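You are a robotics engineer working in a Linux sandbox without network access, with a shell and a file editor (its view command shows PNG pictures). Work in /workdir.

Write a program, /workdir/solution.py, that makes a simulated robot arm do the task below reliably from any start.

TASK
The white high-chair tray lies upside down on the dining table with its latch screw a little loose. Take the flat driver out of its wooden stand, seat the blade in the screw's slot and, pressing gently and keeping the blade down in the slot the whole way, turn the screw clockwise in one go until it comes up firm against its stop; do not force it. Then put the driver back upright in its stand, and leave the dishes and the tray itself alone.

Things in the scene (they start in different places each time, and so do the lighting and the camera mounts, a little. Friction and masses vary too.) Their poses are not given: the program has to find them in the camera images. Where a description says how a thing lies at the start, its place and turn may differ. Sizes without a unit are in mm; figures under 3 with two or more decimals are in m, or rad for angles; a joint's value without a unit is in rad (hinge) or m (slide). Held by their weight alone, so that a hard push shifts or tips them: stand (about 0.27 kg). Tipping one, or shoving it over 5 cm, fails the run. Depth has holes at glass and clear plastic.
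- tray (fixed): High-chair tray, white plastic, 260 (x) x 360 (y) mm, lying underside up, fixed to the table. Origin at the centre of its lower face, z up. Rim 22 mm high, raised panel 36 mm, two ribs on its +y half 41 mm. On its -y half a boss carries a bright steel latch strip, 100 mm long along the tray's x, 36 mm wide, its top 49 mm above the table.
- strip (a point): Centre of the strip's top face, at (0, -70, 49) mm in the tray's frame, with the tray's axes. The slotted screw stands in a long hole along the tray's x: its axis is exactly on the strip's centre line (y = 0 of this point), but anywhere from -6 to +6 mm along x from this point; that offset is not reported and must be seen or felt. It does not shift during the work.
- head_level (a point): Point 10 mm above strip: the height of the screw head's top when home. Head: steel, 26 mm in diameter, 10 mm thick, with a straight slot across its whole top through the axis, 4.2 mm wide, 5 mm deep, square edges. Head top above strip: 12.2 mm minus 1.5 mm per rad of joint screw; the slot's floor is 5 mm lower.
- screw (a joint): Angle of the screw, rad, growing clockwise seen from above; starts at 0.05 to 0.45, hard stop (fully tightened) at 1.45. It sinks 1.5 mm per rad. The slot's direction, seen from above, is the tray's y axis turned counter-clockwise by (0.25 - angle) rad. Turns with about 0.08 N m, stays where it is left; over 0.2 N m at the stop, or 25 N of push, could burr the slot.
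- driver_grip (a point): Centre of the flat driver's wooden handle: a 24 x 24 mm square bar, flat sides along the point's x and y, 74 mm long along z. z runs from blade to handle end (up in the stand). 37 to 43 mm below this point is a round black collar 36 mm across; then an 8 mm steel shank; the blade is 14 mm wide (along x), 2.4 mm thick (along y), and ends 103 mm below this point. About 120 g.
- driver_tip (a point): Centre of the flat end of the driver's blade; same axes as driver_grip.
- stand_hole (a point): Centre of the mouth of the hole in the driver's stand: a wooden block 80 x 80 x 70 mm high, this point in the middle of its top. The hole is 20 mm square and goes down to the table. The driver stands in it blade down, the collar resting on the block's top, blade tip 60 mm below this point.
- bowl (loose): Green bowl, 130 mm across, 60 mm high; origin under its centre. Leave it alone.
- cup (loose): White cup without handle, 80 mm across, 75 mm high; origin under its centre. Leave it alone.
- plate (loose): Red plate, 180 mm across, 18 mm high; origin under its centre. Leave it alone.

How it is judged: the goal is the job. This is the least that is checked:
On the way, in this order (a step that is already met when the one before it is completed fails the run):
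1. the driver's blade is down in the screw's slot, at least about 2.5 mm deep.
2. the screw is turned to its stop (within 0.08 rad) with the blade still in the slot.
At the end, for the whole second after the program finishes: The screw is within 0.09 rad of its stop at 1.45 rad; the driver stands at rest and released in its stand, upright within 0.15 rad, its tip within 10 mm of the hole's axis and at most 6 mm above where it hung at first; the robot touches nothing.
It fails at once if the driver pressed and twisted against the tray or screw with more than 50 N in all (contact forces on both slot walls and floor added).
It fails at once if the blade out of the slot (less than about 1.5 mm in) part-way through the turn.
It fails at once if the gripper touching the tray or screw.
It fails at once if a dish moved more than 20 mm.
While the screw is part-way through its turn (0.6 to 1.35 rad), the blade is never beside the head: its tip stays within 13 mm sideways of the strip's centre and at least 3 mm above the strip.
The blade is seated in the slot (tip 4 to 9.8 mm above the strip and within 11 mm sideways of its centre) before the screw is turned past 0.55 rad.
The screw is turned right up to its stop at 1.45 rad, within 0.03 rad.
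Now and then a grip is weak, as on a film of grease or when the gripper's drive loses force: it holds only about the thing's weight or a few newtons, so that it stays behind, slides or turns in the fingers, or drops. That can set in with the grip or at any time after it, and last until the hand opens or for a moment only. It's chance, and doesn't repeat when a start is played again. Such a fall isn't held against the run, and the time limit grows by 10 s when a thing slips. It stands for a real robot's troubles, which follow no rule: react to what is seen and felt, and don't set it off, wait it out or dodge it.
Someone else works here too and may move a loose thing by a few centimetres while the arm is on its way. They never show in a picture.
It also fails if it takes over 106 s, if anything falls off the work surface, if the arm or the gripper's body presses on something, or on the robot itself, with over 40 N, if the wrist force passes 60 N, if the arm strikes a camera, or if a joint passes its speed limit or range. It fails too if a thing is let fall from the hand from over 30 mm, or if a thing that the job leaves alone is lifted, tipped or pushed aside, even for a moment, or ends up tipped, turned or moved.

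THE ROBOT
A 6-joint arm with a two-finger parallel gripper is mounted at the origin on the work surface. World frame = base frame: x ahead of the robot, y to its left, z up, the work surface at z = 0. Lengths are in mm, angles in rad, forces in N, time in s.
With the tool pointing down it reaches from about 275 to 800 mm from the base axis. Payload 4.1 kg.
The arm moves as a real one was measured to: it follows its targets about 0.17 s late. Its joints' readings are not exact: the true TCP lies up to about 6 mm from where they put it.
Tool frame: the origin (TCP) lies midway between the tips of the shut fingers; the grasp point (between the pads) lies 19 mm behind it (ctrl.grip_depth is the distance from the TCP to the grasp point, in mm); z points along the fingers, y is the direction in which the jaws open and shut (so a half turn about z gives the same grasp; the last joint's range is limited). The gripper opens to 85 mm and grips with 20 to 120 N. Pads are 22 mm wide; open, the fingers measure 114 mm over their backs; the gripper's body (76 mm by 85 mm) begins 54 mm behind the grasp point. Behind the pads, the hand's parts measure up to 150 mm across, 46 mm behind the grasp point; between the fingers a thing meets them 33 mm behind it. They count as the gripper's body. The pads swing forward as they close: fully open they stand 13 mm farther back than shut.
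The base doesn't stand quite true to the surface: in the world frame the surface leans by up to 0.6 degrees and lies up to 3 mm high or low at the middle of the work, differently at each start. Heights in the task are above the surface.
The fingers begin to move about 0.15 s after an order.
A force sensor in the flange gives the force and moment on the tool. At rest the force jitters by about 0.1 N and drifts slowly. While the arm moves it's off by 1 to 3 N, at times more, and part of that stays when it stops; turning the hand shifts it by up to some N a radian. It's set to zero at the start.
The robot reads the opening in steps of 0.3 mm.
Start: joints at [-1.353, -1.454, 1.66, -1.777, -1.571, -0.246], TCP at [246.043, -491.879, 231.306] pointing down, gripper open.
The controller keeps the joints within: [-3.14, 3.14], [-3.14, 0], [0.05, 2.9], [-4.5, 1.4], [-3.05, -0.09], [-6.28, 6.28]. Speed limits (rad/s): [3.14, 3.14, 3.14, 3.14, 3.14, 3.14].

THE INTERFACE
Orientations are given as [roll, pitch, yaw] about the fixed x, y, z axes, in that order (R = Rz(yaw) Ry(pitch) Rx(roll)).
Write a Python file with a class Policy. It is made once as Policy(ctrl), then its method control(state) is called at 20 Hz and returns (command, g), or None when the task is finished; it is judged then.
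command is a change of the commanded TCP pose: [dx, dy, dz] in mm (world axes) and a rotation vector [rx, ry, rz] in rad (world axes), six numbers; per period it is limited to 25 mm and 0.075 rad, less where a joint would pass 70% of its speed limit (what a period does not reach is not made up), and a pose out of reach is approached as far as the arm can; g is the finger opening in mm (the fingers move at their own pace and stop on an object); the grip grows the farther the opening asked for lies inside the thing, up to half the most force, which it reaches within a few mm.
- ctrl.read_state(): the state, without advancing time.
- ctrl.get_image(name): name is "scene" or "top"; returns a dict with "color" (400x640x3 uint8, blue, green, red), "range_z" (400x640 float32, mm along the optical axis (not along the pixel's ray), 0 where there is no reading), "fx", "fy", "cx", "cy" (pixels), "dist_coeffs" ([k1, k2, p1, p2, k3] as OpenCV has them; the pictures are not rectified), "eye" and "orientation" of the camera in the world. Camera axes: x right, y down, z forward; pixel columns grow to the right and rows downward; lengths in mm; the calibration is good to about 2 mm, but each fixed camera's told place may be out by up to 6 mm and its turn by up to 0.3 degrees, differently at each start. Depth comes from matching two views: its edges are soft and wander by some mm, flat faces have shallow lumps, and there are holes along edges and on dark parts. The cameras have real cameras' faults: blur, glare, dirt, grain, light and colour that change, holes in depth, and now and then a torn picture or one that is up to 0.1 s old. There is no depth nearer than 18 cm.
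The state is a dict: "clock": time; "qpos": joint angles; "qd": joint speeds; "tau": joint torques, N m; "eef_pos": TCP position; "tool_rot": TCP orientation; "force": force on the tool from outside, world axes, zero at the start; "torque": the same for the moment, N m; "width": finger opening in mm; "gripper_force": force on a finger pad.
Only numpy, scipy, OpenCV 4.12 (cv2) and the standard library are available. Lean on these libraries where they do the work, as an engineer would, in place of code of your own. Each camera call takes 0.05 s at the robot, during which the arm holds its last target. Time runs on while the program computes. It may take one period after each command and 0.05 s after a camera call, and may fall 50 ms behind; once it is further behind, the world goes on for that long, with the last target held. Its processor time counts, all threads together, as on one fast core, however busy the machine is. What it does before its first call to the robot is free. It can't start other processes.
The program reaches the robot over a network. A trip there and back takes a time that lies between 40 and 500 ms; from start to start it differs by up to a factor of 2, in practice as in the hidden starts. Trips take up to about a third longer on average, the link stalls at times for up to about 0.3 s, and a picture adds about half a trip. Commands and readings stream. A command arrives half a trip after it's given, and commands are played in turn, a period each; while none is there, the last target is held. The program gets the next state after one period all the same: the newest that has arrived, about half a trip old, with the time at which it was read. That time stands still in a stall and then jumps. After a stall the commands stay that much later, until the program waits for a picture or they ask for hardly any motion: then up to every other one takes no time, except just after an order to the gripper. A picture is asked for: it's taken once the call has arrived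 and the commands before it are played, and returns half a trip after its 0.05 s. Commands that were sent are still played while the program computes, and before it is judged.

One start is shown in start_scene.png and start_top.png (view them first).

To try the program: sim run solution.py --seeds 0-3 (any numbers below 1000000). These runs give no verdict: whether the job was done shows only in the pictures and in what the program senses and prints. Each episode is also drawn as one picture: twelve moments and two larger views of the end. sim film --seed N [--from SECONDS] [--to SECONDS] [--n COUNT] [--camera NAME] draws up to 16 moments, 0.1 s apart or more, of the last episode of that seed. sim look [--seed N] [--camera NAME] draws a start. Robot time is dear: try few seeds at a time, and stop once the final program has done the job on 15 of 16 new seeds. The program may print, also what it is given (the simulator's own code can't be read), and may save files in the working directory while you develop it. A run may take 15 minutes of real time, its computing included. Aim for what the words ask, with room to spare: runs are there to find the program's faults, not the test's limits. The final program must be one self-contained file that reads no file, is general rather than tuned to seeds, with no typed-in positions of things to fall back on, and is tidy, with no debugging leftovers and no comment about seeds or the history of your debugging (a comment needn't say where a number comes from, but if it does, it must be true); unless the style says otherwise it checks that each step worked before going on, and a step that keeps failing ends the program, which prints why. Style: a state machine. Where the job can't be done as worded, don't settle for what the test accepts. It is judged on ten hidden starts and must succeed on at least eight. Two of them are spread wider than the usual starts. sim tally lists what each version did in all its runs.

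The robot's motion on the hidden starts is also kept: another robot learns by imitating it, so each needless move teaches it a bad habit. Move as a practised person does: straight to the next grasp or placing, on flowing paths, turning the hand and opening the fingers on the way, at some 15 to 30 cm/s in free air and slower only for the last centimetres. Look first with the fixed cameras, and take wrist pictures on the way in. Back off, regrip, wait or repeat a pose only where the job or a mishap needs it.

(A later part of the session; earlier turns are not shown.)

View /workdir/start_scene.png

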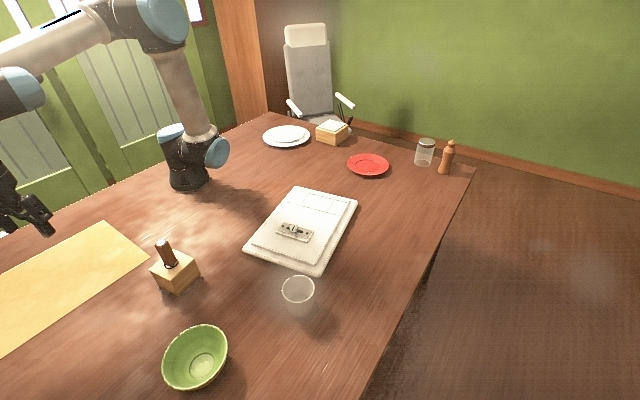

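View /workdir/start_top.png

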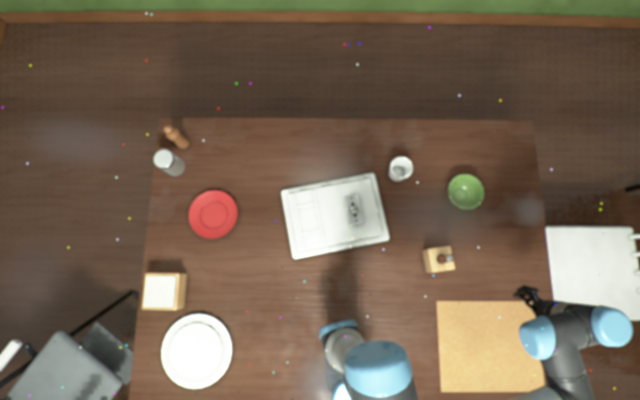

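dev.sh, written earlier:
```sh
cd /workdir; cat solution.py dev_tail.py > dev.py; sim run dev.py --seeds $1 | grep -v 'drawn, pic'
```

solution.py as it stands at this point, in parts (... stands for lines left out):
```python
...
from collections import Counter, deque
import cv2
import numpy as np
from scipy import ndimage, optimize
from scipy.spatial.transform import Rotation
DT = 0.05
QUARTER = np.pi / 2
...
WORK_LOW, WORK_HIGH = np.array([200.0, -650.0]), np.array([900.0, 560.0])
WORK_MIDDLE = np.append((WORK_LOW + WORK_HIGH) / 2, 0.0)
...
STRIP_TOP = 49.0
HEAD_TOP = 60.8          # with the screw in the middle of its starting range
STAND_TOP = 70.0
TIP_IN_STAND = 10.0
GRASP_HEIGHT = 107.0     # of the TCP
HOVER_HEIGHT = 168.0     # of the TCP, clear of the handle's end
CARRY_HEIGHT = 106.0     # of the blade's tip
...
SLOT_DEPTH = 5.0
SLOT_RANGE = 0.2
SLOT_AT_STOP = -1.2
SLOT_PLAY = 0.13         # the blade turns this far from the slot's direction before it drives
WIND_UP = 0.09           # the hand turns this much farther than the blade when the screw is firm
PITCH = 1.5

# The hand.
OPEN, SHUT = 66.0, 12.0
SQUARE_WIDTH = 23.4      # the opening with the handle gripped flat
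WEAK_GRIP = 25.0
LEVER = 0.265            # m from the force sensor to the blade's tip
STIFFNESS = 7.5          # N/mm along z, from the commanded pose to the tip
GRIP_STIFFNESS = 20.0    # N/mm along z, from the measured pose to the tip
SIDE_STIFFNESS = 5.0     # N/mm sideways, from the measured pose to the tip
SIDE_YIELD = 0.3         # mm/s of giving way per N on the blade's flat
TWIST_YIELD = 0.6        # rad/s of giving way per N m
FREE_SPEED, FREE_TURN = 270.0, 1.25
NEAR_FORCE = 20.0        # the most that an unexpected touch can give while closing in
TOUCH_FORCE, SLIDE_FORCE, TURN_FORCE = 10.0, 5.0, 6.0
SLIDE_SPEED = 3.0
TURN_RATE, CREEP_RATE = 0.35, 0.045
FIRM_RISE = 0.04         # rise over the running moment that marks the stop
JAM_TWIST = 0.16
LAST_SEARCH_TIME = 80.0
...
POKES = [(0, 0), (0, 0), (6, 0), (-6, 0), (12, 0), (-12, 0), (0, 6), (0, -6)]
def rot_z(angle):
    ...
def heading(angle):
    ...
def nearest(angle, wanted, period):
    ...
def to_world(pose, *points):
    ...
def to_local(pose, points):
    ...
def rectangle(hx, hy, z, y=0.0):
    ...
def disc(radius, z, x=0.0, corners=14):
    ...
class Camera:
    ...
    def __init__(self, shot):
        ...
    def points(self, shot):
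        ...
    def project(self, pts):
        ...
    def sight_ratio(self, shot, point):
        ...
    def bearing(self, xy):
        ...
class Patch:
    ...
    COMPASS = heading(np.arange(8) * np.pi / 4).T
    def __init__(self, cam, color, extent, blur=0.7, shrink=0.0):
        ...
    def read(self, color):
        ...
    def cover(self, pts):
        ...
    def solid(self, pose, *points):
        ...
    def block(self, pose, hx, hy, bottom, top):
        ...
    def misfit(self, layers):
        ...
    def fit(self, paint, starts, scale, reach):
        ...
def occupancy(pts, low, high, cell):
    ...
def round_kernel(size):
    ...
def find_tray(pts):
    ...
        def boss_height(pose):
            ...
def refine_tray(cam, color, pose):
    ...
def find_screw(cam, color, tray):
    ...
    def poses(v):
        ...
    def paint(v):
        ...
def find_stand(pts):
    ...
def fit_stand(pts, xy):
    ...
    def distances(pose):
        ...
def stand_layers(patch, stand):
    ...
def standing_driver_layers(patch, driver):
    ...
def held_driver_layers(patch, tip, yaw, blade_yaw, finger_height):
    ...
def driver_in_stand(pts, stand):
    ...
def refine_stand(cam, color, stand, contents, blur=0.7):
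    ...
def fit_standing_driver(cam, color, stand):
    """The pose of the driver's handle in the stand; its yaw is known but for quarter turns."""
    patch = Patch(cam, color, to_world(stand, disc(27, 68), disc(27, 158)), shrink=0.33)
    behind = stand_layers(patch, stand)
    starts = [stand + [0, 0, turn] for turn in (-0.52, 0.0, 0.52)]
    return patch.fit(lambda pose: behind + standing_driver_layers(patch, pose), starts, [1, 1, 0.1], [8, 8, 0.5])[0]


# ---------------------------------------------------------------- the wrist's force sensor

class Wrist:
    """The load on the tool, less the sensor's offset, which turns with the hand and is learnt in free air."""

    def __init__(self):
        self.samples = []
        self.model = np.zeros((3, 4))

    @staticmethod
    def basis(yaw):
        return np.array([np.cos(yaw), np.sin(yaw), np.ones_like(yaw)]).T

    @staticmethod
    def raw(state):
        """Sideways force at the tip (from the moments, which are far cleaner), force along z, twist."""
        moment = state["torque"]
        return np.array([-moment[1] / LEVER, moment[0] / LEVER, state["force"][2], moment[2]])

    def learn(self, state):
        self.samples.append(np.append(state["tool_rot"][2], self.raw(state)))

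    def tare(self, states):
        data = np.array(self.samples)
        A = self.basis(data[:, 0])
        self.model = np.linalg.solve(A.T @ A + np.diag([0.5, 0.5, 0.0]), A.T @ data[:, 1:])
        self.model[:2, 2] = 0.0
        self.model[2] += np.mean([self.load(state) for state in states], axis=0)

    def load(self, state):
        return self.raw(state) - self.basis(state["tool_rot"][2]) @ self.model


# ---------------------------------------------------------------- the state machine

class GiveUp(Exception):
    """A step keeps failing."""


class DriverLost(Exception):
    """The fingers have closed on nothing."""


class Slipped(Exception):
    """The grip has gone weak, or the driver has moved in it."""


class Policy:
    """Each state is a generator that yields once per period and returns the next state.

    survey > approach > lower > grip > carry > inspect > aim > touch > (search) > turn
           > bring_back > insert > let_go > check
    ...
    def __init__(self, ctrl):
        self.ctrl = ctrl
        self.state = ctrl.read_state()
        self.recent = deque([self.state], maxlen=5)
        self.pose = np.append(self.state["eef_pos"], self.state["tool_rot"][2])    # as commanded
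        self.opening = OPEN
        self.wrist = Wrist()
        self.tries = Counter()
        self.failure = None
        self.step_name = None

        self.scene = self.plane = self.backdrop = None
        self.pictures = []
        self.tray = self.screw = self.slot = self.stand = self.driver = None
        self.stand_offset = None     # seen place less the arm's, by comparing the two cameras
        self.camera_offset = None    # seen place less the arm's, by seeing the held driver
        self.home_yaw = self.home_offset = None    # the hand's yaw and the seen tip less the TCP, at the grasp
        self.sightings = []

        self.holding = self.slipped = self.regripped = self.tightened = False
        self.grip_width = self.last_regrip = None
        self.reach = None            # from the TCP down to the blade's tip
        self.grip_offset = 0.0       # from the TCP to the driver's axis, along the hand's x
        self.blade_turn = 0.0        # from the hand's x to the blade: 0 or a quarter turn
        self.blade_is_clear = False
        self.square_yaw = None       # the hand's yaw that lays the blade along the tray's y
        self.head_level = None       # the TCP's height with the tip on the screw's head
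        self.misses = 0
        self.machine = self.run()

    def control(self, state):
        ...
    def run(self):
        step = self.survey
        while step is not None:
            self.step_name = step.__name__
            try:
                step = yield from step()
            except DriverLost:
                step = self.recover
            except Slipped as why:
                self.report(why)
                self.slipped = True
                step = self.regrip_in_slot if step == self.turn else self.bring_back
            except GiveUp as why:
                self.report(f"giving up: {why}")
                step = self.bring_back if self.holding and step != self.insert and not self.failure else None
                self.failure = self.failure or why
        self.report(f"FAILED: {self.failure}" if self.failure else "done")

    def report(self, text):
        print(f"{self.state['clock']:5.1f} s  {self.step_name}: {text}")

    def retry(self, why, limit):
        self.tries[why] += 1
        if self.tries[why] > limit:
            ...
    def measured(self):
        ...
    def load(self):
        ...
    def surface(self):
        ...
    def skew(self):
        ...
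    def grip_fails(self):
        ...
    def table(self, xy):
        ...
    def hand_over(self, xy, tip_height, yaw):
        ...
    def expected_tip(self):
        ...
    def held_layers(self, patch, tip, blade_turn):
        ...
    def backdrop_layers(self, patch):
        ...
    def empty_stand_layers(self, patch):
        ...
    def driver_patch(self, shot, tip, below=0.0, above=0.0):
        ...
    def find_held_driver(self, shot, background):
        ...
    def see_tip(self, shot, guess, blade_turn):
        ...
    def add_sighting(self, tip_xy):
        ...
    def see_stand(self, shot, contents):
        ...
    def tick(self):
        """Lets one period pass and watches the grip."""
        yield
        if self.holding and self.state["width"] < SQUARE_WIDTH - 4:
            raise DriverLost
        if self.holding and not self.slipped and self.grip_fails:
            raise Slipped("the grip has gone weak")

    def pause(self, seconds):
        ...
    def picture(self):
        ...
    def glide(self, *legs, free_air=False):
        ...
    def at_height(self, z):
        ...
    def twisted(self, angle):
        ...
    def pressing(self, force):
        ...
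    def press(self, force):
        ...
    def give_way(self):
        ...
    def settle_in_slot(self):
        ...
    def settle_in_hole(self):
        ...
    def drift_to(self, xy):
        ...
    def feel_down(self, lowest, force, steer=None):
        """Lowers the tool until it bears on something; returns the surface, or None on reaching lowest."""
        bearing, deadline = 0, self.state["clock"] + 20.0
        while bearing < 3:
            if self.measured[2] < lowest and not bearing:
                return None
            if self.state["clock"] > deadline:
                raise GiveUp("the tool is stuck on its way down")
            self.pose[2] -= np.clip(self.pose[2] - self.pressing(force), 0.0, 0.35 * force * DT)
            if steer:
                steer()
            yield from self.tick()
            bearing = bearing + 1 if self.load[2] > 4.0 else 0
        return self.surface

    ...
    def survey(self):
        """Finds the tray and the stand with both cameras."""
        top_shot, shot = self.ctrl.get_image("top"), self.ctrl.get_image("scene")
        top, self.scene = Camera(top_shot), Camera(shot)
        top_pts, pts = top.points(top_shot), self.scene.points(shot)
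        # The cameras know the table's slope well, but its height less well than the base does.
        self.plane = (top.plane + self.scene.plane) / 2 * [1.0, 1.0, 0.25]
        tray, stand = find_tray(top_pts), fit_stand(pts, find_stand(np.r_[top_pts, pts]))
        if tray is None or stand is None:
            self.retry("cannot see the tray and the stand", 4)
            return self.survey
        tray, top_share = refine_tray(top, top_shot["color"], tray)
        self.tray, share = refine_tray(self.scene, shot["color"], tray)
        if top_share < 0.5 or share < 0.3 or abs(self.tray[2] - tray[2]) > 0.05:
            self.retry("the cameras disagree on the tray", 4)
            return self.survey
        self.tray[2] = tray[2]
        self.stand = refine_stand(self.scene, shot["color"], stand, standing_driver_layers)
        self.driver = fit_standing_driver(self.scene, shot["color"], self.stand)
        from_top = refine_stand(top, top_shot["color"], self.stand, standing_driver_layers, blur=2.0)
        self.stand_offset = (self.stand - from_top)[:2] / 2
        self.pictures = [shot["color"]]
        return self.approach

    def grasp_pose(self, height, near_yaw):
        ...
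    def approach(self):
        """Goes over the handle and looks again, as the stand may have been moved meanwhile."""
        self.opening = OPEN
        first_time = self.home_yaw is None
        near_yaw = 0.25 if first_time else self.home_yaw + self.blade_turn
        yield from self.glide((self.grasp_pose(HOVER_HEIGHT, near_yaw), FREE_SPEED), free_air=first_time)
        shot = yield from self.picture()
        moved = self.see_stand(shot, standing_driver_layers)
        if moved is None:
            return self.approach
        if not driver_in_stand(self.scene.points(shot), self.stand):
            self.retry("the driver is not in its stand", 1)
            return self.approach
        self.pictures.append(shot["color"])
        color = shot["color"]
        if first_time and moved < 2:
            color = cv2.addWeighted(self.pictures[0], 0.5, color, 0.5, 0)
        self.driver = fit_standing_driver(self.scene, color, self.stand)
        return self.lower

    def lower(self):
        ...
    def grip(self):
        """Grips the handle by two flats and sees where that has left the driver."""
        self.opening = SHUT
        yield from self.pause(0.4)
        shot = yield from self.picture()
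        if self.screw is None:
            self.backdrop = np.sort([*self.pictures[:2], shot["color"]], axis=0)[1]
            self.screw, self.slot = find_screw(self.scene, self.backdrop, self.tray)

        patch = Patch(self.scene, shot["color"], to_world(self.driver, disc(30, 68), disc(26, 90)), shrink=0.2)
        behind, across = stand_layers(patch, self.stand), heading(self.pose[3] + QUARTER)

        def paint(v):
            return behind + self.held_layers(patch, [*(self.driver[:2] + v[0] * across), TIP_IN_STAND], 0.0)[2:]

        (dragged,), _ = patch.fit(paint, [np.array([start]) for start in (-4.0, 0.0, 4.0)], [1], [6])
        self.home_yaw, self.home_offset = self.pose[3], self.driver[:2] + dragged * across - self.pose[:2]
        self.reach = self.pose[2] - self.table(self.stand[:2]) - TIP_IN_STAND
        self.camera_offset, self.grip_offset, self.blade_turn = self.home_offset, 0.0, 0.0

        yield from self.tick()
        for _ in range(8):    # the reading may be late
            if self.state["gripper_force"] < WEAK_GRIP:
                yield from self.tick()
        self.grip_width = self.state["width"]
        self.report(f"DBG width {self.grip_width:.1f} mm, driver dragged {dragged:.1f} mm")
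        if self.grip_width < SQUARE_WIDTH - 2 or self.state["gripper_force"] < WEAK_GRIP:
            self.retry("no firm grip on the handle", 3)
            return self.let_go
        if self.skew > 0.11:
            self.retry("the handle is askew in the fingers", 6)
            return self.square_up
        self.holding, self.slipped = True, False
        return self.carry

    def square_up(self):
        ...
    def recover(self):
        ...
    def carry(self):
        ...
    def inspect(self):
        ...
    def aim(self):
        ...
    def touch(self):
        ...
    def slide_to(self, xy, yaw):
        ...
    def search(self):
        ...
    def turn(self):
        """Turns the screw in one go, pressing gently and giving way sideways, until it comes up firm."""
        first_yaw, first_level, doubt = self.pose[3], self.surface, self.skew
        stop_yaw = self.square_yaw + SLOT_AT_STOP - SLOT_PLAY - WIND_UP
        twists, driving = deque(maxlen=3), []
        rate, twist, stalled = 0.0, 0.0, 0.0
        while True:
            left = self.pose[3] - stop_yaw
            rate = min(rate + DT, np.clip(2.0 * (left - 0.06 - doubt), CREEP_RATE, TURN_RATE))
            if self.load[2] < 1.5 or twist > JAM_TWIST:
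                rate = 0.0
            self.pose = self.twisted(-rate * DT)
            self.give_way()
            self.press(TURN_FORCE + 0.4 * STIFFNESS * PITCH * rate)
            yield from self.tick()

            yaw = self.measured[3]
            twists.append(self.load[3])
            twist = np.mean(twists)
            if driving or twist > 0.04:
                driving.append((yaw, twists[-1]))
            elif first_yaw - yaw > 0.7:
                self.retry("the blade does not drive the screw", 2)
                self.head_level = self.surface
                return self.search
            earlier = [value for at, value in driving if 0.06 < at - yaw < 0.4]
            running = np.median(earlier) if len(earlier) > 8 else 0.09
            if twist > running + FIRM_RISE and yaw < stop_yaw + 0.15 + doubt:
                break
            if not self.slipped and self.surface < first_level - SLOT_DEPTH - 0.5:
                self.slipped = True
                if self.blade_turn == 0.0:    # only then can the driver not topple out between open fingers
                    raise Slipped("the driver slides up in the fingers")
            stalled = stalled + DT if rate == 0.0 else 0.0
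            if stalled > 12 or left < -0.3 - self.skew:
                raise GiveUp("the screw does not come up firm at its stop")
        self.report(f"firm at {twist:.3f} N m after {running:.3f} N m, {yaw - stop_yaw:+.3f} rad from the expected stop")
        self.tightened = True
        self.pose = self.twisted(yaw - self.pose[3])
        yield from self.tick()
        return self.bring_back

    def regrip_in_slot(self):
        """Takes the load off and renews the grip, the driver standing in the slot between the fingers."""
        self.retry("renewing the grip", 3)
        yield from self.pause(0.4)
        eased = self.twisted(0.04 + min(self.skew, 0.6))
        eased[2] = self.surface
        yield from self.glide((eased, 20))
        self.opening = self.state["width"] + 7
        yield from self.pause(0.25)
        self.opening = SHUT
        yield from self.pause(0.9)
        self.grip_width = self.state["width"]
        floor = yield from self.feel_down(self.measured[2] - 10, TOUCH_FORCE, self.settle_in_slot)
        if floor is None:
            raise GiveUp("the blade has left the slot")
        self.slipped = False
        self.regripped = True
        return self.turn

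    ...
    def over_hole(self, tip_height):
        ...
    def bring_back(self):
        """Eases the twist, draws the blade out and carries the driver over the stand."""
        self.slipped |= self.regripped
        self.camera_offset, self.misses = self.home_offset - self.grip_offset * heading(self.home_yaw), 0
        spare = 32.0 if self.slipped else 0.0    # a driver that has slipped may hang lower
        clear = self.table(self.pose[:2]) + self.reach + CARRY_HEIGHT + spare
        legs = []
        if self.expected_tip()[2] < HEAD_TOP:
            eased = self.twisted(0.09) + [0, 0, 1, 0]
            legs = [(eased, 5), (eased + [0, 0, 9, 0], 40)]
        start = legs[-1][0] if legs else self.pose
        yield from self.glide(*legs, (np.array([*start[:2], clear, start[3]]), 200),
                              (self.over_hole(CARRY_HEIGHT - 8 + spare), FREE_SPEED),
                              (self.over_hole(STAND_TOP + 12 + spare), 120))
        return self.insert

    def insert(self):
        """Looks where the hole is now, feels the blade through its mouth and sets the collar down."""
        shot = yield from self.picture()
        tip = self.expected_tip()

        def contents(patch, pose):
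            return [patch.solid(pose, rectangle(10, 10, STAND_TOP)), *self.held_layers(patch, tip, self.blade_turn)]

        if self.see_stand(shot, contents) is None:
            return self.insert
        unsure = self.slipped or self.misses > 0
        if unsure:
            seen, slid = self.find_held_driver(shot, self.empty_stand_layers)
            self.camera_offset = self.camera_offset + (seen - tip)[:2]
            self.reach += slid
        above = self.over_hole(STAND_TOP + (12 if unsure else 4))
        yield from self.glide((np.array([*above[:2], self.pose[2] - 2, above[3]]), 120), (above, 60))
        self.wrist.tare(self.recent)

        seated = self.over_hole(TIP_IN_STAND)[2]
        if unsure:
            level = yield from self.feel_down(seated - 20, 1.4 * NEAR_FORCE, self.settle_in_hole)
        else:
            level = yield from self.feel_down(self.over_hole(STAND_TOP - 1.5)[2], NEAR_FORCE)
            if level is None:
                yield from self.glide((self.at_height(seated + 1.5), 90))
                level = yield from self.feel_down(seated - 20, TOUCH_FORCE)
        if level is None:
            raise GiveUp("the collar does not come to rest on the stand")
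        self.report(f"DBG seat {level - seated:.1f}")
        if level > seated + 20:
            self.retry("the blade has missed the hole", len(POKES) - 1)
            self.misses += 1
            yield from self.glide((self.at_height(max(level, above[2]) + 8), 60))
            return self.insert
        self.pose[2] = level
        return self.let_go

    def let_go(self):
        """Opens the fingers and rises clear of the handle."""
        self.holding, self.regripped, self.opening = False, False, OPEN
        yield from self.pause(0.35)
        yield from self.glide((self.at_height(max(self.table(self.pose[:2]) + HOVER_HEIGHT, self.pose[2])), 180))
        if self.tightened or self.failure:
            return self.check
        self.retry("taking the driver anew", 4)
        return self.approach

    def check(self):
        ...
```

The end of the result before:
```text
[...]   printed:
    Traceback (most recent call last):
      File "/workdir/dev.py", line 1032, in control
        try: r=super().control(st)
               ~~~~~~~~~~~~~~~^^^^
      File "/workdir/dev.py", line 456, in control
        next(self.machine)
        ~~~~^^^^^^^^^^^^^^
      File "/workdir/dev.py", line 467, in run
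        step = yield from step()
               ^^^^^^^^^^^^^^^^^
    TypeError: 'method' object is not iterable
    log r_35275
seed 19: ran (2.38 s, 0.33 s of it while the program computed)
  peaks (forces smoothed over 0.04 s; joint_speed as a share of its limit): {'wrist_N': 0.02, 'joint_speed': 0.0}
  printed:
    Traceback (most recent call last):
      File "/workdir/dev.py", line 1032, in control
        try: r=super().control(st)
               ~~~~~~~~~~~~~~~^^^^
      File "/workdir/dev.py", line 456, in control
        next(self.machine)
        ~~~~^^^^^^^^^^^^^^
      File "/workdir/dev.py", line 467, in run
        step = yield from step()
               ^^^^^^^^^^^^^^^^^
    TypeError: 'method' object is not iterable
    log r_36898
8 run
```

```bash
cd /workdir; python3 - <<'E'
s=open('/workdir/solution.py').read()
s=s.replace('''        """Finds the tray and the stand with both cameras."""
''','''        """Finds the tray and the stand with both cameras."""
        yield from self.tick()
''')
s=s.replace("near_yaw = 0.25 if first_time","near_yaw = nearest(self.stand[2], 0.0, QUARTER) if first_time")
open('/workdir/solution.py','w').write(s)
E
bash dev.sh 5,11,12,15
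```

```text
seed 5: ran (25.66 s, 0.71 s of it while the program computed)
  peaks (forces smoothed over 0.04 s; joint_speed as a share of its limit): {'wrist_N': 20.18, 'joint_speed': 0.37}
  printed:
      6.4 s  grip: DBG width 29.3 mm, driver dragged 0.6 mm
      6.4 s  grip: the handle is askew in the fingers
      8.4 s  grip: DBG width 23.7 mm, driver dragged 0.1 mm
      8.8 s  carry: the grip has gone weak
     24.1 s  insert: giving up: the collar does not come to rest on the stand
     24.1 s  insert: FAILED: the collar does not come to rest on the stand
    log r_35261
seed 11: ran (29.55 s, 0.82 s of it while the program computed)
  peaks (forces smoothed over 0.04 s; joint_speed as a share of its limit): {'wrist_N': 11.73, 'joint_speed': 0.3}
  printed:
      5.2 s  grip: DBG width 23.4 mm, driver dragged 0.5 mm
      7.9 s  inspect: DBG blade 122.6 of 303
      9.7 s  aim: DBG grip offset 7.5 cam [-9.5  4.9] slot -0.13
     13.5 s  touch: DBG landed -4.8
     19.0 s  turn: firm at 0.102 N m after 0.056 N m, +0.033 rad from the expected stop
     26.5 s  insert: DBG seat 0.6
     27.8 s  check: done
    log r_34455
seed 12: ran (32.38 s, 0.78 s of it while the program computed)
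  peaks (forces smoothed over 0.04 s; joint_speed as a share of its limit): {'wrist_N': 10.57, 'joint_speed': 0.38}
  printed:
      5.6 s  grip: DBG width 23.4 mm, driver dragged 1.5 mm
      8.4 s  inspect: DBG blade 32.1 of 328
     10.5 s  aim: DBG grip offset 1.7 cam [ 5.6 -8.1] slot 0.20
     14.6 s  touch: DBG landed -5.1
     21.8 s  turn: firm at 0.141 N m after 0.094 N m, -0.001 rad from the expected stop
     29.4 s  insert: DBG seat 0.6
     30.6 s  check: done
    log r_35392
seed 15: ran (33.97 s, 0.92 s of it while the program computed)
  peaks (forces smoothed over 0.04 s; joint_speed as a share of its limit): {'wrist_N': 10.46, 'joint_speed': 0.39}
  printed:
      5.6 s  grip: DBG width 23.4 mm, driver dragged 4.7 mm
      8.3 s  inspect: DBG blade 155.3 of 181
     10.5 s  aim: DBG grip offset 3.6 cam [-5.6  6. ] slot 0.15
     13.7 s  touch: DBG landed -2.4
     16.4 s  search: DBG felt at 1.0 slant 0.15 depth 4.8
     23.4 s  turn: firm at 0.099 N m after 0.049 N m, +0.007 rad from the expected stop
     30.9 s  insert: DBG seat 0.4
     32.2 s  check: done
    log r_34763
4 run
```

```bash
cd /workdir; python3 - <<'E'
import pickle,numpy as np
np.set_printoptions(precision=1,suppress=True,linewidth=200)
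d=pickle.load(open('data/r_35261.pkl','rb'))
for l,F in list(zip(d['log'],d['loads'])):
    s=l[3]
    if 7.4<s['clock']<11.5 or (s['clock']>11.5 and int(s['clock']*20)%16==0): print('%.2f'%s['clock'],l[0],l[1],l[2],s['eef_pos'],'w %.1f g %.1f'%(s['width'],s['gripper_force']),F)
E
sim film --seed 5 --from 8 --to 16 --n 12
```

```text
7.45 grip [ 371.8 -356.1  104.2    0.6] 12.0 [ 371.8 -356.1  104.2] w 42.1 g 0.0 [-0.6 -1.1  0.2  0.2]
7.52 grip [ 371.8 -356.1  104.2    0.6] 12.0 [ 371.8 -356.1  104.2] w 42.1 g 0.0 [-0.4 -0.9  0.2  0.2]
7.57 grip [ 371.8 -356.1  104.2    0.6] 12.0 [ 371.8 -356.1  104.2] w 42.1 g 0.0 [-0.3 -1.1  0.1  0.2]
7.62 grip [ 371.8 -356.1  104.2    0.6] 12.0 [ 371.8 -356.1  104.2] w 42.1 g 0.0 [-0.4 -1.2 -0.3  0.2]
7.65 grip [ 371.8 -356.1  104.2    0.6] 12.0 [ 371.8 -356.1  104.2] w 42.1 g 0.0 [-0.3 -1.2 -0.1  0.2]
7.70 grip [ 371.8 -356.1  104.2    0.6] 12.0 [ 371.8 -356.1  104.2] w 42.1 g 0.0 [-0.3 -1.2 -0.1  0.2]
7.77 grip [ 371.8 -356.1  104.2    0.6] 12.0 [ 371.8 -356.1  104.2] w 36.2 g 0.0 [-0.4 -1.1  0.1  0.2]
7.82 grip [ 371.8 -356.1  104.2    0.6] 12.0 [ 371.8 -356.1  104.2] w 28.7 g 0.0 [-0.4 -1.1 -0.4  0.2]
7.87 grip [ 371.8 -356.1  104.2    0.6] 12.0 [ 371.9 -356.2  104.4] w 23.7 g 57.9 [-0.5 -1.   1.   0.2]
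7.92 grip [ 371.8 -356.1  104.2    0.6] 12.0 [ 371.9 -356.2  104.4] w 23.7 g 57.9 [-0.4 -1.1  2.   0.2]
8.38 carry [ 371.8 -356.1  104.4    0.6] 12.0 [ 371.9 -356.2  104.4] w 23.7 g 57.9 [-0.4 -1.1  1.8  0.2]
8.43 carry [ 371.8 -356.1  105.3    0.6] 12.0 [ 371.9 -356.2  104.4] w 23.7 g 57.9 [-0.3 -1.1  1.7  0.2]
8.47 carry [ 371.8 -356.1  107.5    0.6] 12.0 [ 371.9 -356.2  104.4] w 23.7 g 57.9 [-0.3 -1.   2.2  0.2]
8.52 carry [ 371.8 -356.1  111.5    0.6] 12.0 [ 371.9 -356.2  104.4] w 23.7 g 57.9 [-0.3 -1.   2.2  0.2]
8.57 carry [ 371.8 -356.1  117.5    0.6] 12.0 [ 371.9 -356.2  104.4] w 23.4 g 65.8 [-0.  -1.3  1.9  0.2]
8.62 carry [ 371.8 -356.1  125.3    0.6] 12.0 [ 371.9 -356.2  104.4] w 23.4 g 61.5 [-0.3 -1.2  0.6  0.2]
8.67 carry [ 371.8 -356.1  134.4    0.6] 12.0 [ 371.8 -356.1  104.3] w 23.7 g 20.6 [-0.  -1.4  0.3  0.2]
8.72 carry [ 371.8 -356.1  144.2    0.6] 12.0 [ 371.8 -356.1  104.3] w 23.7 g 17.6 [-0.2 -1.4 -0.8  0.2]
8.78 bring_back [ 371.8 -356.1  144.2    0.6] 12.0 [ 371.8 -356.   104.4] w 23.7 g 17.3 [-0.4 -1.  -1.9  0.2]
8.82 bring_back [ 371.8 -356.1  144.3    0.6] 12.0 [ 371.7 -355.9  105. ] w 23.7 g 17.2 [-0.5 -1.1 -1.8  0.2]
8.84 bring_back [ 371.8 -356.1  144.3    0.6] 12.0 [ 371.7 -355.9  105.3] w 23.7 g 17.2 [-0.4 -1.1 -1.8  0.2]
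8.93 bring_back [ 371.8 -356.1  144.4    0.6] 12.0 [ 371.7 -355.9  109.1] w 23.7 g 17.2 [-0.3 -1.1 -2.3  0.2]
8.98 bring_back [ 371.8 -356.1  144.6    0.6] 12.0 [ 371.7 -355.9  114.2] w 23.7 g 17.2 [-0.3 -1.2 -2.3  0.2]
9.03 bring_back [ 371.8 -356.1  144.9    0.6] 12.0 [ 371.7 -355.9  120.2] w 23.7 g 17.2 [-0.3 -1.  -2.9  0.2]
9.08 bring_back [ 371.8 -356.1  145.6    0.7] 12.0 [ 371.8 -356.1  127.5] w 23.7 g 17.2 [-0.1 -1.  -0.8  0.2]
9.13 bring_back [ 371.8 -356.1  146.5    0.7] 12.0 [ 371.9 -356.3  134.1] w 23.7 g 17.2 [-0.2 -1.1  0.1  0.2]
9.18 bring_back [ 371.8 -356.1  147.9    0.7] 12.0 [ 372.  -356.3  138.5] w 23.7 g 17.2 [-0.2 -1.1 -0.2  0.2]
9.22 bring_back [ 371.8 -356.1  149.9    0.7] 12.0 [ 372.  -356.3  140.3] w 23.7 g 17.2 [-0.2 -1.1 -1.3  0.2]
9.28 bring_back [ 371.8 -356.1  153.     0.7] 12.0 [ 371.9 -356.2  142.5] w 23.7 g 17.2 [-0.4 -1.1 -1.   0.2]
9.33 bring_back [ 371.8 -356.1  157.4    0.7] 12.0 [ 371.8 -356.1  143.3] w 23.7 g 17.2 [-0.3 -1.2 -0.8  0.2]
9.38 bring_back [ 371.8 -356.1  163.4    0.7] 12.0 [ 371.8 -356.1  143.9] w 23.7 g 17.2 [-0.4 -1.2 -1.5  0.2]
9.43 bring_back [ 371.8 -356.1  171.     0.7] 12.0 [ 371.8 -356.   144.4] w 23.7 g 17.2 [-0.3 -1.2 -2.1  0.2]
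9.47 bring_back [ 371.8 -356.1  179.7    0.7] 12.0 [ 371.8 -356.   144.8] w 23.7 g 17.2 [-0.2 -1.1 -1.8  0.2]
9.52 bring_back [ 371.8 -356.1  189.3    0.7] 12.0 [ 371.8 -356.   145.4] w 23.7 g 17.2 [-0.3 -1.3 -2.   0.2]
9.54 bring_back [ 371.8 -356.1  199.     0.7] 12.0 [ 371.7 -356.   145.8] w 23.7 g 17.2 [-0.2 -1.2 -2.4  0.2]
9.62 bring_back [ 371.8 -356.1  208.     0.7] 12.0 [ 371.7 -356.   148. ] w 23.7 g 17.2 [-0.2 -1.  -1.9  0.2]
9.68 bring_back [ 371.8 -356.1  215.2    0.7] 12.0 [ 371.7 -355.9  150.7] w 23.7 g 17.2 [-0.2 -1.1 -1.9  0.2]
9.72 bring_back [ 371.7 -356.1  219.7    0.7] 12.0 [ 371.7 -355.9  153.4] w 23.7 g 17.2 [-0.2 -1.1 -2.6  0.2]
9.78 bring_back [ 371.6 -356.1  221.3    0.6] 12.0 [ 371.7 -356.   157.6] w 23.7 g 17.2 [-0.2 -1.1 -2.5  0.2]
9.83 bring_back [ 371.6 -356.1  220.1    0.6] 12.0 [ 371.7 -356.   163.8] w 23.7 g 17.2 [-0.3 -1.2 -1.6  0.2]
9.88 bring_back [ 371.5 -356.   217.3    0.6] 12.0 [ 371.8 -356.   169.4] w 23.7 g 17.2 [-0.2 -1.2 -2.7  0.2]
9.93 bring_back [ 371.5 -356.   213.9    0.6] 12.0 [ 371.8 -356.1  177.2] w 23.7 g 17.2 [-0.  -1.2 -2.3  0.2]
9.98 bring_back [ 371.5 -356.   211.2    0.6] 12.0 [ 371.9 -356.2  187.2] w 23.7 g 17.2 [-0.1 -1.2 -2.   0.2]
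10.02 bring_back [ 371.5 -356.   209.4    0.6] 12.0 [ 371.9 -356.3  193. ] w 23.7 g 17.2 [-0.  -1.3 -1.   0.2]
10.07 bring_back [ 371.5 -356.   208.6    0.6] 12.0 [ 372.  -356.4  202.6] w 23.7 g 17.2 [-0.1 -1.2 -1.6  0.2]
10.13 bring_back [ 371.5 -356.   208.3    0.6] 12.0 [ 371.9 -356.4  210.3] w 23.7 g 17.2 [-0.2 -1.1 -0.5  0.2]
10.18 bring_back [ 371.5 -356.   208.2    0.6] 12.0 [ 371.9 -356.4  214.8] w 23.7 g 17.2 [-0.4 -1.2  0.1  0.2]
10.22 insert [ 371.5 -356.   208.2    0.6] 12.0 [ 371.8 -356.3  216.7] w 23.7 g 17.2 [-0.1 -1.1 -1.2  0.2]
10.28 insert [ 371.5 -356.   208.2    0.6] 12.0 [ 371.7 -356.3  217. ] w 23.7 g 17.2 [-0.1 -1.2 -1.6  0.2]
10.33 insert [ 371.5 -356.   208.2    0.6] 12.0 [ 371.6 -356.1  215.8] w 23.7 g 17.2 [-0.2 -1.2 -0.8  0.2]
10.37 insert [ 371.5 -356.   208.2    0.6] 12.0 [ 371.5 -356.1  214.5] w 23.7 g 17.2 [-0.3 -1.1 -1.4  0.2]
10.43 insert [ 371.5 -356.1  208.2    0.6] 12.0 [ 371.5 -356.   212. ] w 23.7 g 17.2 [-0.4 -1.  -2.   0.2]
11.10 insert [ 371.6 -356.3  207.9    0.6] 12.0 [ 371.4 -356.   208.1] w 23.7 g 17.2 [-0.3 -1.1 -1.   0.2]
11.14 insert [ 371.7 -356.6  207.2    0.6] 12.0 [ 371.4 -356.   208.1] w 23.7 g 17.2 [-0.4 -1.1 -0.9  0.2]
11.19 insert [ 371.9 -357.   205.9    0.6] 12.0 [ 371.4 -356.   208.1] w 23.7 g 17.2 [-0.4 -1.1 -0.8  0.2]
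11.24 insert [ 372.2 -357.5  204.1    0.6] 12.0 [ 371.4 -356.   208.1] w 23.7 g 17.2 [-0.4 -1.1 -1.2  0.2]
11.29 insert [ 372.4 -357.9  201.7    0.6] 12.0 [ 371.4 -356.   208.1] w 23.7 g 17.2 [-0.4 -1.1 -0.5  0.2]
11.33 insert [ 372.5 -358.3  198.9    0.6] 12.0 [ 371.4 -356.   208.1] w 23.7 g 17.2 [-0.4 -1.1 -0.9  0.2]
11.40 insert [ 372.6 -358.4  195.9    0.6] 12.0 [ 371.4 -356.   208.1] w 23.7 g 17.2 [-0.4 -1.1 -1.2  0.2]
11.45 insert [ 372.6 -358.5  193.1    0.6] 12.0 [ 371.5 -356.1  208. ] w 23.7 g 17.2 [-0.4 -1.1 -0.7  0.2]
12.04 insert [ 372.6 -358.5  185.1    0.6] 12.0 [ 372.6 -358.4  188. ] w 23.7 g 17.2 [ 0.2 -0.  -1.  -0. ]
12.84 insert [ 372.7 -358.5  178.1    0.6] 12.0 [ 372.6 -358.4  181.9] w 23.7 g 17.2 [-0.2  0.1  0.1 -0. ]
14.40 insert [ 372.8 -358.5  165.5    0.6] 12.0 [ 372.7 -358.5  169.3] w 23.7 g 17.2 [ 0.1 -0.  -0.2 -0. ]
14.43 insert [ 372.8 -358.5  165.3    0.6] 12.0 [ 372.7 -358.5  169. ] w 23.7 g 17.2 [ 0.1 -0.  -1.  -0. ]
15.20 insert [ 372.8 -358.5  159.     0.6] 12.0 [ 372.8 -358.5  162.8] w 23.7 g 17.2 [-0.2  0.1 -0.1 -0. ]
16.03 insert [ 372.8 -358.5  152.5    0.6] 12.0 [ 372.7 -358.4  156.2] w 23.7 g 17.2 [ 0.   0.1 -0.3 -0. ]
16.83 insert [ 372.8 -358.5  146.     0.6] 12.0 [ 372.7 -358.4  149.6] w 23.7 g 17.2 [-0.2 -0.1  0.7  0. ]
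17.60 insert [ 372.8 -358.5  139.9    0.6] 12.0 [ 372.8 -358.5  143.5] w 23.7 g 17.2 [ 0.2  0.  -0.9 -0. ]
17.64 insert [ 372.8 -358.5  139.4    0.6] 12.0 [ 372.7 -358.5  143.2] w 23.7 g 17.2 [ 0.1 -0.  -0.8 -0. ]
18.40 insert [ 372.9 -358.6  133.6    0.6] 12.0 [ 372.8 -358.5  137. ] w 23.7 g 17.2 [ 0.  0. -0.  0.]
20.00 insert [ 372.9 -358.6  120.5    0.6] 12.0 [ 372.8 -358.5  124.2] w 23.7 g 17.2 [ 0.2 -0.1  0.1 -0. ]
20.04 insert [ 372.9 -358.6  120.1    0.6] 12.0 [ 372.8 -358.5  123.8] w 23.7 g 17.2 [ 0.1 -0.1 -0.2 -0. ]
20.84 insert [ 373.  -358.6  113.8    0.6] 12.0 [ 372.9 -358.5  117.5] w 23.7 g 17.2 [ 0.  -0.1  0.   0. ]
21.62 insert [ 373.  -358.6  107.8    0.6] 12.0 [ 373.  -358.5  111.3] w 23.7 g 17.6 [ 0.3  0.7  3.1 -0. ]
22.44 insert [ 373.  -358.4  101.7    0.6] 12.0 [ 373.1 -358.5  105.3] w 23.7 g 17.2 [ 0.2 -0.1  3.6 -0. ]
23.23 insert [ 373.2 -358.5   96.     0.6] 12.0 [ 373.1 -358.5   99.6] w 23.7 g 17.2 [ 0.1 -0.1  3.1 -0. ]
24.03 insert [ 373.1 -358.4   90.2    0.6] 12.0 [ 373.2 -358.5   93.9] w 23.7 g 17.2 [-0.  -0.1  2.5  0. ]
picture: /workdir/pics/part_0_5.png
```

View /workdir/pics/part_0_5.png

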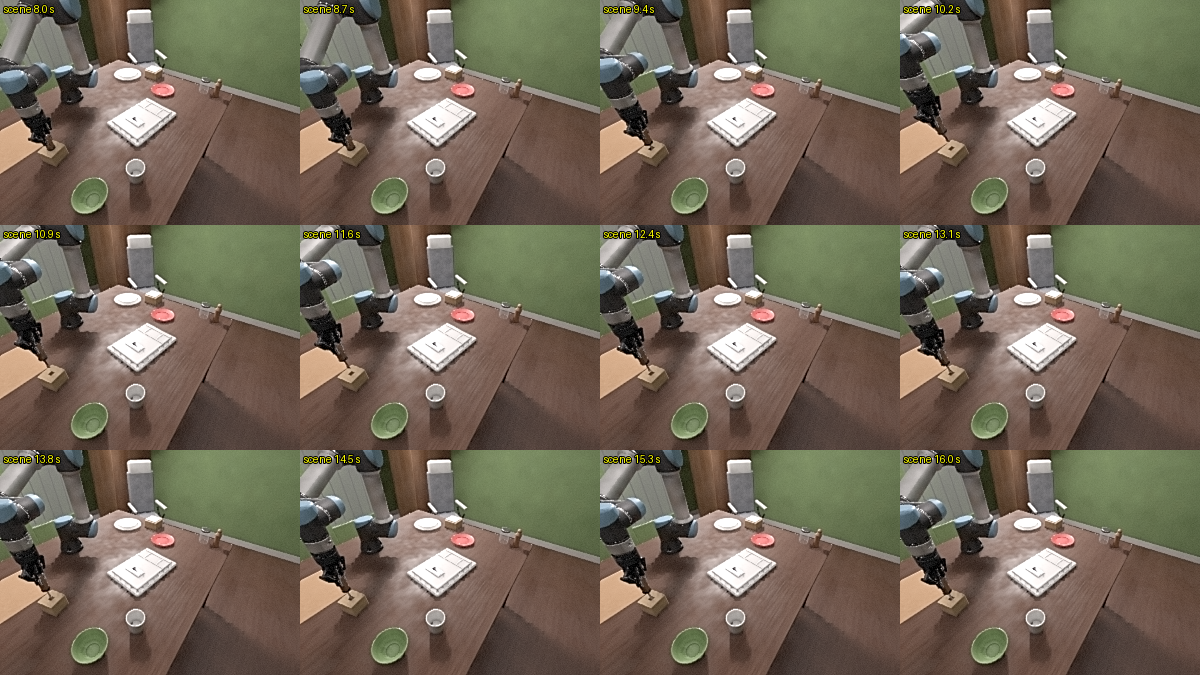

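```bash
cd /workdir; python3 - <<'E'
s=open('/workdir/solution.py').read()
def rep(a,b):
    global s
    assert s.count(a)==1,a
    s=s.replace(a,b)
def between(a,b,new):
    global s
    i=s.index(a); j=s.index(b,i) if b else len(s); s=s[:i]+new+s[j:]
rep("WEAK_GRIP = 25.0","WEAK_GRIP = 42.0         # a sound grip presses with about 60 N")
rep('''        self.holding = self.slipped = self.regripped = self.tightened = False
''','''        self.holding = self.tightened = False
        self.weak = False            # the present grip has failed
        self.shifted = False         # the driver may have moved in the hand since it left the stand
''')
rep('''                self.slipped = True
                step = self.regrip_in_slot if step == self.turn else self.bring_back
''','''                self.weak = self.shifted = True
                step = self.after_slip(step)
''')
rep('''                step = self.bring_back if self.holding and step != self.insert and not self.failure else None
''','''                can_put_back = self.holding and not self.failure and step not in (self.insert, self.set_down)
                step = self.bring_back if can_put_back else None
''')
rep('''    def report(self, text):''','''    def after_slip(self, step):
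        if step == self.turn:
            return self.regrip_in_slot
        tip = self.expected_tip()
        if np.linalg.norm(tip[:2] - self.stand[:2]) < 15 and tip[2] < STAND_TOP - 2:
            return self.set_down
        return self.insert if step == self.insert else self.bring_back

    def report(self, text):''')
rep("not self.slipped and self.grip_fails","not self.weak and self.grip_fails")
rep("self.holding, self.slipped = True, False","self.holding, self.weak, self.shifted, self.misses = True, False, False, 0")
rep('''            if not self.slipped and self.surface < first_level - SLOT_DEPTH - 0.5:
                self.slipped = True
''','''            if not self.weak and self.surface < first_level - SLOT_DEPTH - 0.5:
                self.weak = self.shifted = True
''')
rep('''            if driving or twist > 0.04:''','''            if driving or twist > 0.03:''')
rep("elif first_yaw - yaw > 0.7:","elif first_yaw - yaw > 0.8 and self.surface > first_level - 0.35:")
rep('''        self.slipped = False
        self.regripped = True
''','''        self.weak = False
''')
rep('''        self.slipped |= self.regripped
        self.camera_offset, self.misses = self.home_offset - self.grip_offset * heading(self.home_yaw), 0
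        spare = 32.0 if self.slipped else 0.0 ''','''        self.camera_offset = self.home_offset - self.grip_offset * heading(self.home_yaw)
        spare = 32.0 if self.shifted else 0.0 ''')
rep("Looks where the hole is now, feels the blade through its mouth and sets the collar down.","Looks where the hole is now and feels the blade through its mouth.")
between("        unsure = self.slipped or","    def let_go",'''        if self.shifted:
            seen, slid = self.find_held_driver(shot, self.empty_stand_layers)
            self.camera_offset = self.camera_offset + (seen - tip)[:2]
            self.reach += slid
        above = self.over_hole(STAND_TOP + (10 if self.shifted else 4))
        yield from self.glide((np.array([*above[:2], max(self.pose[2] - 2, above[2]), above[3]]), 120), (above, 60))
        self.wrist.tare(self.recent)
        if not self.shifted:
            if (yield from self.feel_down(self.over_hole(STAND_TOP - 1.5)[2], NEAR_FORCE)) is not None:
                return self.back_off
            yield from self.glide((self.over_hole(TIP_IN_STAND + 1.5), 90))
        return self.set_down

    def set_down(self):
        """Rests the collar on the stand. After a slip the whole way down the hole is felt."""
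        seated = self.over_hole(TIP_IN_STAND)[2]
        if self.shifted:
            yield from self.pause(0.4)
            self.wrist.tare(self.recent)
            level = yield from self.feel_down(seated - 5, 1.4 * NEAR_FORCE, self.settle_in_hole)
        else:
            level = yield from self.feel_down(seated - 5, TOUCH_FORCE)
        self.report(f"DBG seat {level and level - seated}")
        if level is None:    # a weak grip lets the hand slide on down the handle
            return self.let_go
        if level > seated + 44:    # more than the driver can have slid out and still be held
            return self.back_off
        self.pose[2] = level
        return self.let_go

    def back_off(self):
        """The blade has landed on the stand's top: lifts it to look again."""
        if self.misses == len(POKES) - 1:
            self.failure = "cannot find the stand's hole"
            return None
        self.report("the blade has missed the hole")
        self.misses, self.shifted = self.misses + 1, True
        yield from self.glide((self.at_height(max(self.surface, self.over_hole(STAND_TOP)[2]) + 14), 60))
        return self.insert

''')
rep("self.holding, self.regripped, self.opening = False, False, OPEN","self.holding, self.opening = False, OPEN")
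rep("> bring_back > insert > let_go","> bring_back > insert > set_down > let_go")
open('/workdir/solution.py','w').write(s)
E
grep -n "slipped\b\|regripped" solution.py
```

```text
418:    After a slip the driver is put back and taken anew, or, during the turn, regripped in the slot.
797:        self.retry("the driver has slipped out of the fingers", 3)
964:        spare = 32.0 if self.shifted else 0.0    # a driver that has slipped may hang lower
```

```bash
cd /workdir; python3 - <<'E'
s=open('/workdir/solution.py').read()
s=s.replace("        if level > seated + 44:    # more than the driver can have slid out and still be held\n","        if level > self.table(self.stand[:2]) + GRASP_HEIGHT + 38:    # too high even for a driver that has slid out\n")
open('/workdir/solution.py','w').write(s)
E
cat > fault_tail.py <<'E'

_P2=Policy
FAULTS={36015:('turn',2.0),35270:('carry',1.3),35167:('carry',0.0),35456:('bring_back',1.6),35080:('miss',0),38835:('stay',0)}
class Policy(_P2):
    f=None; t0=None; on=False; used=False
    def control(s,st):
        if s.ctrl.pics and s.f is None: s.f=FAULTS[int(s.ctrl.pics[0][2]['eye'][0]*100)]; print('FAULT',s.f)
        stay=s.f and s.f[0]=='stay' and not s.used and s.step_name=='carry'
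        if stay:
            s.t0=s.t0 or st['clock']
            if st['clock']-s.t0<1.25: st=dict(st,width=23.4,gripper_force=58.)
            else: s.used=True
        r=super().control(st)
        if r is None or s.f is None: return r
        if stay and st['clock']-s.t0<.6: return r[0],40.
        if s.f[0]=='miss' and s.step_name=='turn' and not s.used: s.used=True; s.home_offset=s.home_offset+[7,8]
        if s.step_name==s.f[0] and not s.used:
            s.t0=s.t0 or st['clock']
            if st['clock']-s.t0>=s.f[1]: s.on=s.used=True
        if s.on and r[1]>25: s.on=False
        return (r[0],23.0) if s.on else r
E
cat solution.py dev_tail.py fault_tail.py > fault.py; sim run fault.py --seeds 0-4,6 | grep -v 'drawn, pic'
```

```text
seed 0: ran (32.0 s, 0.9 s of it while the program computed)
  peaks (forces smoothed over 0.04 s; joint_speed as a share of its limit): {'wrist_N': 10.7, 'joint_speed': 0.3}
  printed:
    FAULT ('turn', 2.0)
      5.3 s  grip: DBG width 23.4 mm, driver dragged 3.2 mm
      7.7 s  inspect: DBG blade 59.6 of 240
      9.6 s  aim: DBG grip offset 4.5 cam [-7.6  3.6] slot -0.19
     12.3 s  touch: DBG landed -0.8
     15.0 s  search: DBG felt at 1.1 slant -0.15 depth 4.8
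     21.0 s  turn: firm at 0.096 N m after 0.055 N m, +0.012 rad from the expected stop
     28.8 s  set_down: DBG seat 0.5516232863192698
     30.1 s  check: done
    log r_36015
seed 1: ran (35.36 s, 0.8 s of it while the program computed)
  peaks (forces smoothed over 0.04 s; joint_speed as a share of its limit): {'wrist_N': 12.98, 'joint_speed': 0.39}
  printed:
    FAULT ('carry', 1.3)
      5.2 s  grip: DBG width 23.4 mm, driver dragged 5.5 mm
      8.2 s  inspect: DBG blade 129.9 of 210
     10.6 s  aim: DBG grip offset 1.6 cam [-0.3 -1.1] slot -0.20
     13.1 s  touch: DBG landed -0.8
     18.2 s  search: DBG felt at -1.5 slant -0.15 depth 4.8
     24.6 s  turn: firm at 0.137 N m after 0.094 N m, +0.001 rad from the expected stop
     32.4 s  set_down: DBG seat 0.5642275791709181
     33.6 s  check: done
    log r_35270
seed 2: ran (31.74 s, 0.77 s of it while the program computed)
  peaks (forces smoothed over 0.04 s; joint_speed as a share of its limit): {'wrist_N': 10.85, 'joint_speed': 0.36}
  printed:
    FAULT ('carry', 0.0)
      5.7 s  grip: DBG width 23.4 mm, driver dragged 0.3 mm
      8.0 s  inspect: DBG blade 74.4 of 216
     10.0 s  aim: DBG grip offset -3.4 cam [-3.2  5. ] slot -0.05
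     14.5 s  touch: DBG landed -6.2
     21.2 s  turn: firm at 0.115 N m after 0.075 N m, -0.002 rad from the expected stop
     28.7 s  set_down: DBG seat 0.4252609200063091
     30.0 s  check: done
    log r_35167
seed 3: ran (30.32 s, 0.81 s of it while the program computed)
  peaks (forces smoothed over 0.04 s; joint_speed as a share of its limit): {'wrist_N': 13.84, 'joint_speed': 0.39}
  printed:
    FAULT ('bring_back', 1.6)
      5.1 s  grip: DBG width 23.4 mm, driver dragged 1.2 mm
      7.6 s  inspect: DBG blade 91.4 of 143
      9.8 s  aim: DBG grip offset 0.2 cam [ 0.6 -0.7] slot 0.03
     13.3 s  touch: DBG landed -3.9
     20.2 s  turn: firm at 0.120 N m after 0.078 N m, -0.007 rad from the expected stop
     27.4 s  set_down: DBG seat 0.536715268682272
     28.6 s  check: done
    log r_35456
seed 4: ran (39.31 s, 1.03 s of it while the program computed)
  peaks (forces smoothed over 0.04 s; joint_speed as a share of its limit): {'wrist_N': 30.54, 'joint_speed': 0.38}
  printed:
    FAULT ('miss', 0)
      5.6 s  grip: DBG width 23.4 mm, driver dragged 1.5 mm
      8.1 s  inspect: DBG blade 96.1 of 79
     10.2 s  aim: DBG grip offset 3.5 cam [-4.3 -3.2] slot 0.08
     14.0 s  touch: DBG landed -5.1
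     20.8 s  turn: firm at 0.124 N m after 0.083 N m, +0.008 rad from the expected stop
     25.8 s  back_off: the blade has missed the hole
     36.2 s  set_down: DBG seat 0.7179236594731293
     37.5 s  check: done
    log r_35080
seed 6: ran (8.57 s, 0.6 s of it while the program computed)
  peaks (forces smoothed over 0.04 s; joint_speed as a share of its limit): {'wrist_N': 3.25, 'joint_speed': 0.25}
  printed:
    FAULT ('stay', 0)
      5.7 s  grip: DBG width 23.7 mm, driver dragged 1.6 mm
      7.0 s  recover: the driver has slipped out of the fingers
    Traceback (most recent call last):
      File "/workdir/fault.py", line 1054, in control
        try: r=super().control(st)
               ~~~~~~~~~~~~~~~^^^^
      File "/workdir/fault.py", line 458, in control
        next(self.machine)
        ~~~~^^^^^^^^^^^^^^
      File "/workdir/fault.py", line 469, in run
        step = yield from step()
               ^^^^^^^^^^^^^^^^^
    TypeError: 'method' object is not iterable
    log r_38835
6 run
```

```bash
cd /workdir; python3 - <<'E'
import pickle,numpy as np
d=pickle.load(open('data/r_36015.pkl','rb')); print([(round(l[3]['gripper_force']),round(l[3]['width'],1)) for l in d['log'] if l[0]=='turn'][::12])
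s=open('/workdir/solution.py').read()
s=s.replace('''out of the fingers", 3)
        return self.let_go''','''out of the fingers", 3)
        yield from self.tick()
        return self.let_go''')
s=s.replace("1.4 * NEAR_FORCE","NEAR_FORCE").replace('self.state["clock"] + 20.0','self.state["clock"] + 25.0')
open('/workdir/solution.py','w').write(s)
import ast
t=ast.parse(s)
for c in t.body:
    if isinstance(c,ast.ClassDef) and c.name=='Policy':
        print([f.name for f in c.body if isinstance(f,ast.FunctionDef) and not any(isinstance(n,(ast.Yield,ast.YieldFrom)) for n in ast.walk(f))])
E
sed -i 's/(r\[0\],23.0)/(r[0],23.7)/' fault_tail.py; cat solution.py dev_tail.py fault_tail.py > fault.py; sim run fault.py --seeds 0,6 | grep -v 'drawn, pic'
```

```text
[(60, 23.4), (60, 23.4), (60, 23.4), (60, 23.4), (60, 23.4), (60, 23.4), (60, 23.4), (60, 23.4), (60, 23.4), (60, 23.4), (60, 23.4)]
['__init__', 'control', 'after_slip', 'report', 'retry', 'measured', 'load', 'surface', 'skew', 'grip_fails', 'table', 'hand_over', 'expected_tip', 'held_layers', 'backdrop_layers', 'empty_stand_layers', 'driver_patch', 'find_held_driver', 'see_tip', 'add_sighting', 'see_stand', 'at_height', 'twisted', 'pressing', 'press', 'give_way', 'settle_in_slot', 'settle_in_hole', 'drift_to', 'grasp_pose', 'over_hole']
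seed 0: ran (44.03 s, 1.0 s of it while the program computed)
  peaks (forces smoothed over 0.04 s; joint_speed as a share of its limit): {'wrist_N': 24.52, 'joint_speed': 0.31}
  printed:
    FAULT ('turn', 2.0)
      5.3 s  grip: DBG width 23.4 mm, driver dragged 3.5 mm
      7.7 s  inspect: DBG blade 61.2 of 234
      9.6 s  aim: DBG grip offset 5.1 cam [-7.9  3.3] slot -0.20
     12.2 s  touch: DBG landed -0.8
     15.0 s  search: DBG felt at 1.1 slant -0.15 depth 4.8
     17.6 s  turn: the grip has gone weak
     17.6 s  regrip_in_slot: renewing the grip
     24.3 s  turn: firm at 0.106 N m after 0.064 N m, +0.001 rad from the expected stop
     40.9 s  set_down: DBG seat 0.9185547300693457
     42.2 s  check: done
    log r_36015
seed 6: ran (44.37 s, 0.97 s of it while the program computed)
  peaks (forces smoothed over 0.04 s; joint_speed as a share of its limit): {'wrist_N': 12.09, 'joint_speed': 0.38}
  printed:
    FAULT ('stay', 0)
      5.7 s  grip: DBG width 23.7 mm, driver dragged 1.6 mm
      7.0 s  recover: the driver has slipped out of the fingers
      7.8 s  let_go: taking the driver anew
     11.8 s  grip: DBG width 23.7 mm, driver dragged 1.7 mm
     14.3 s  inspect: DBG blade 165.5 of 227
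     16.8 s  aim: DBG grip offset 0.6 cam [ 2.1 -3.5] slot -0.09
     19.2 s  touch: DBG landed 1.0
     24.6 s  search: DBG felt at -1.2 slant -0.09 depth 5.0
     33.1 s  turn: firm at 0.136 N m after 0.083 N m, -0.055 rad from the expected stop
     41.1 s  set_down: DBG seat 0.5377330444123487
     42.4 s  check: done
    log r_38835
2 run
```

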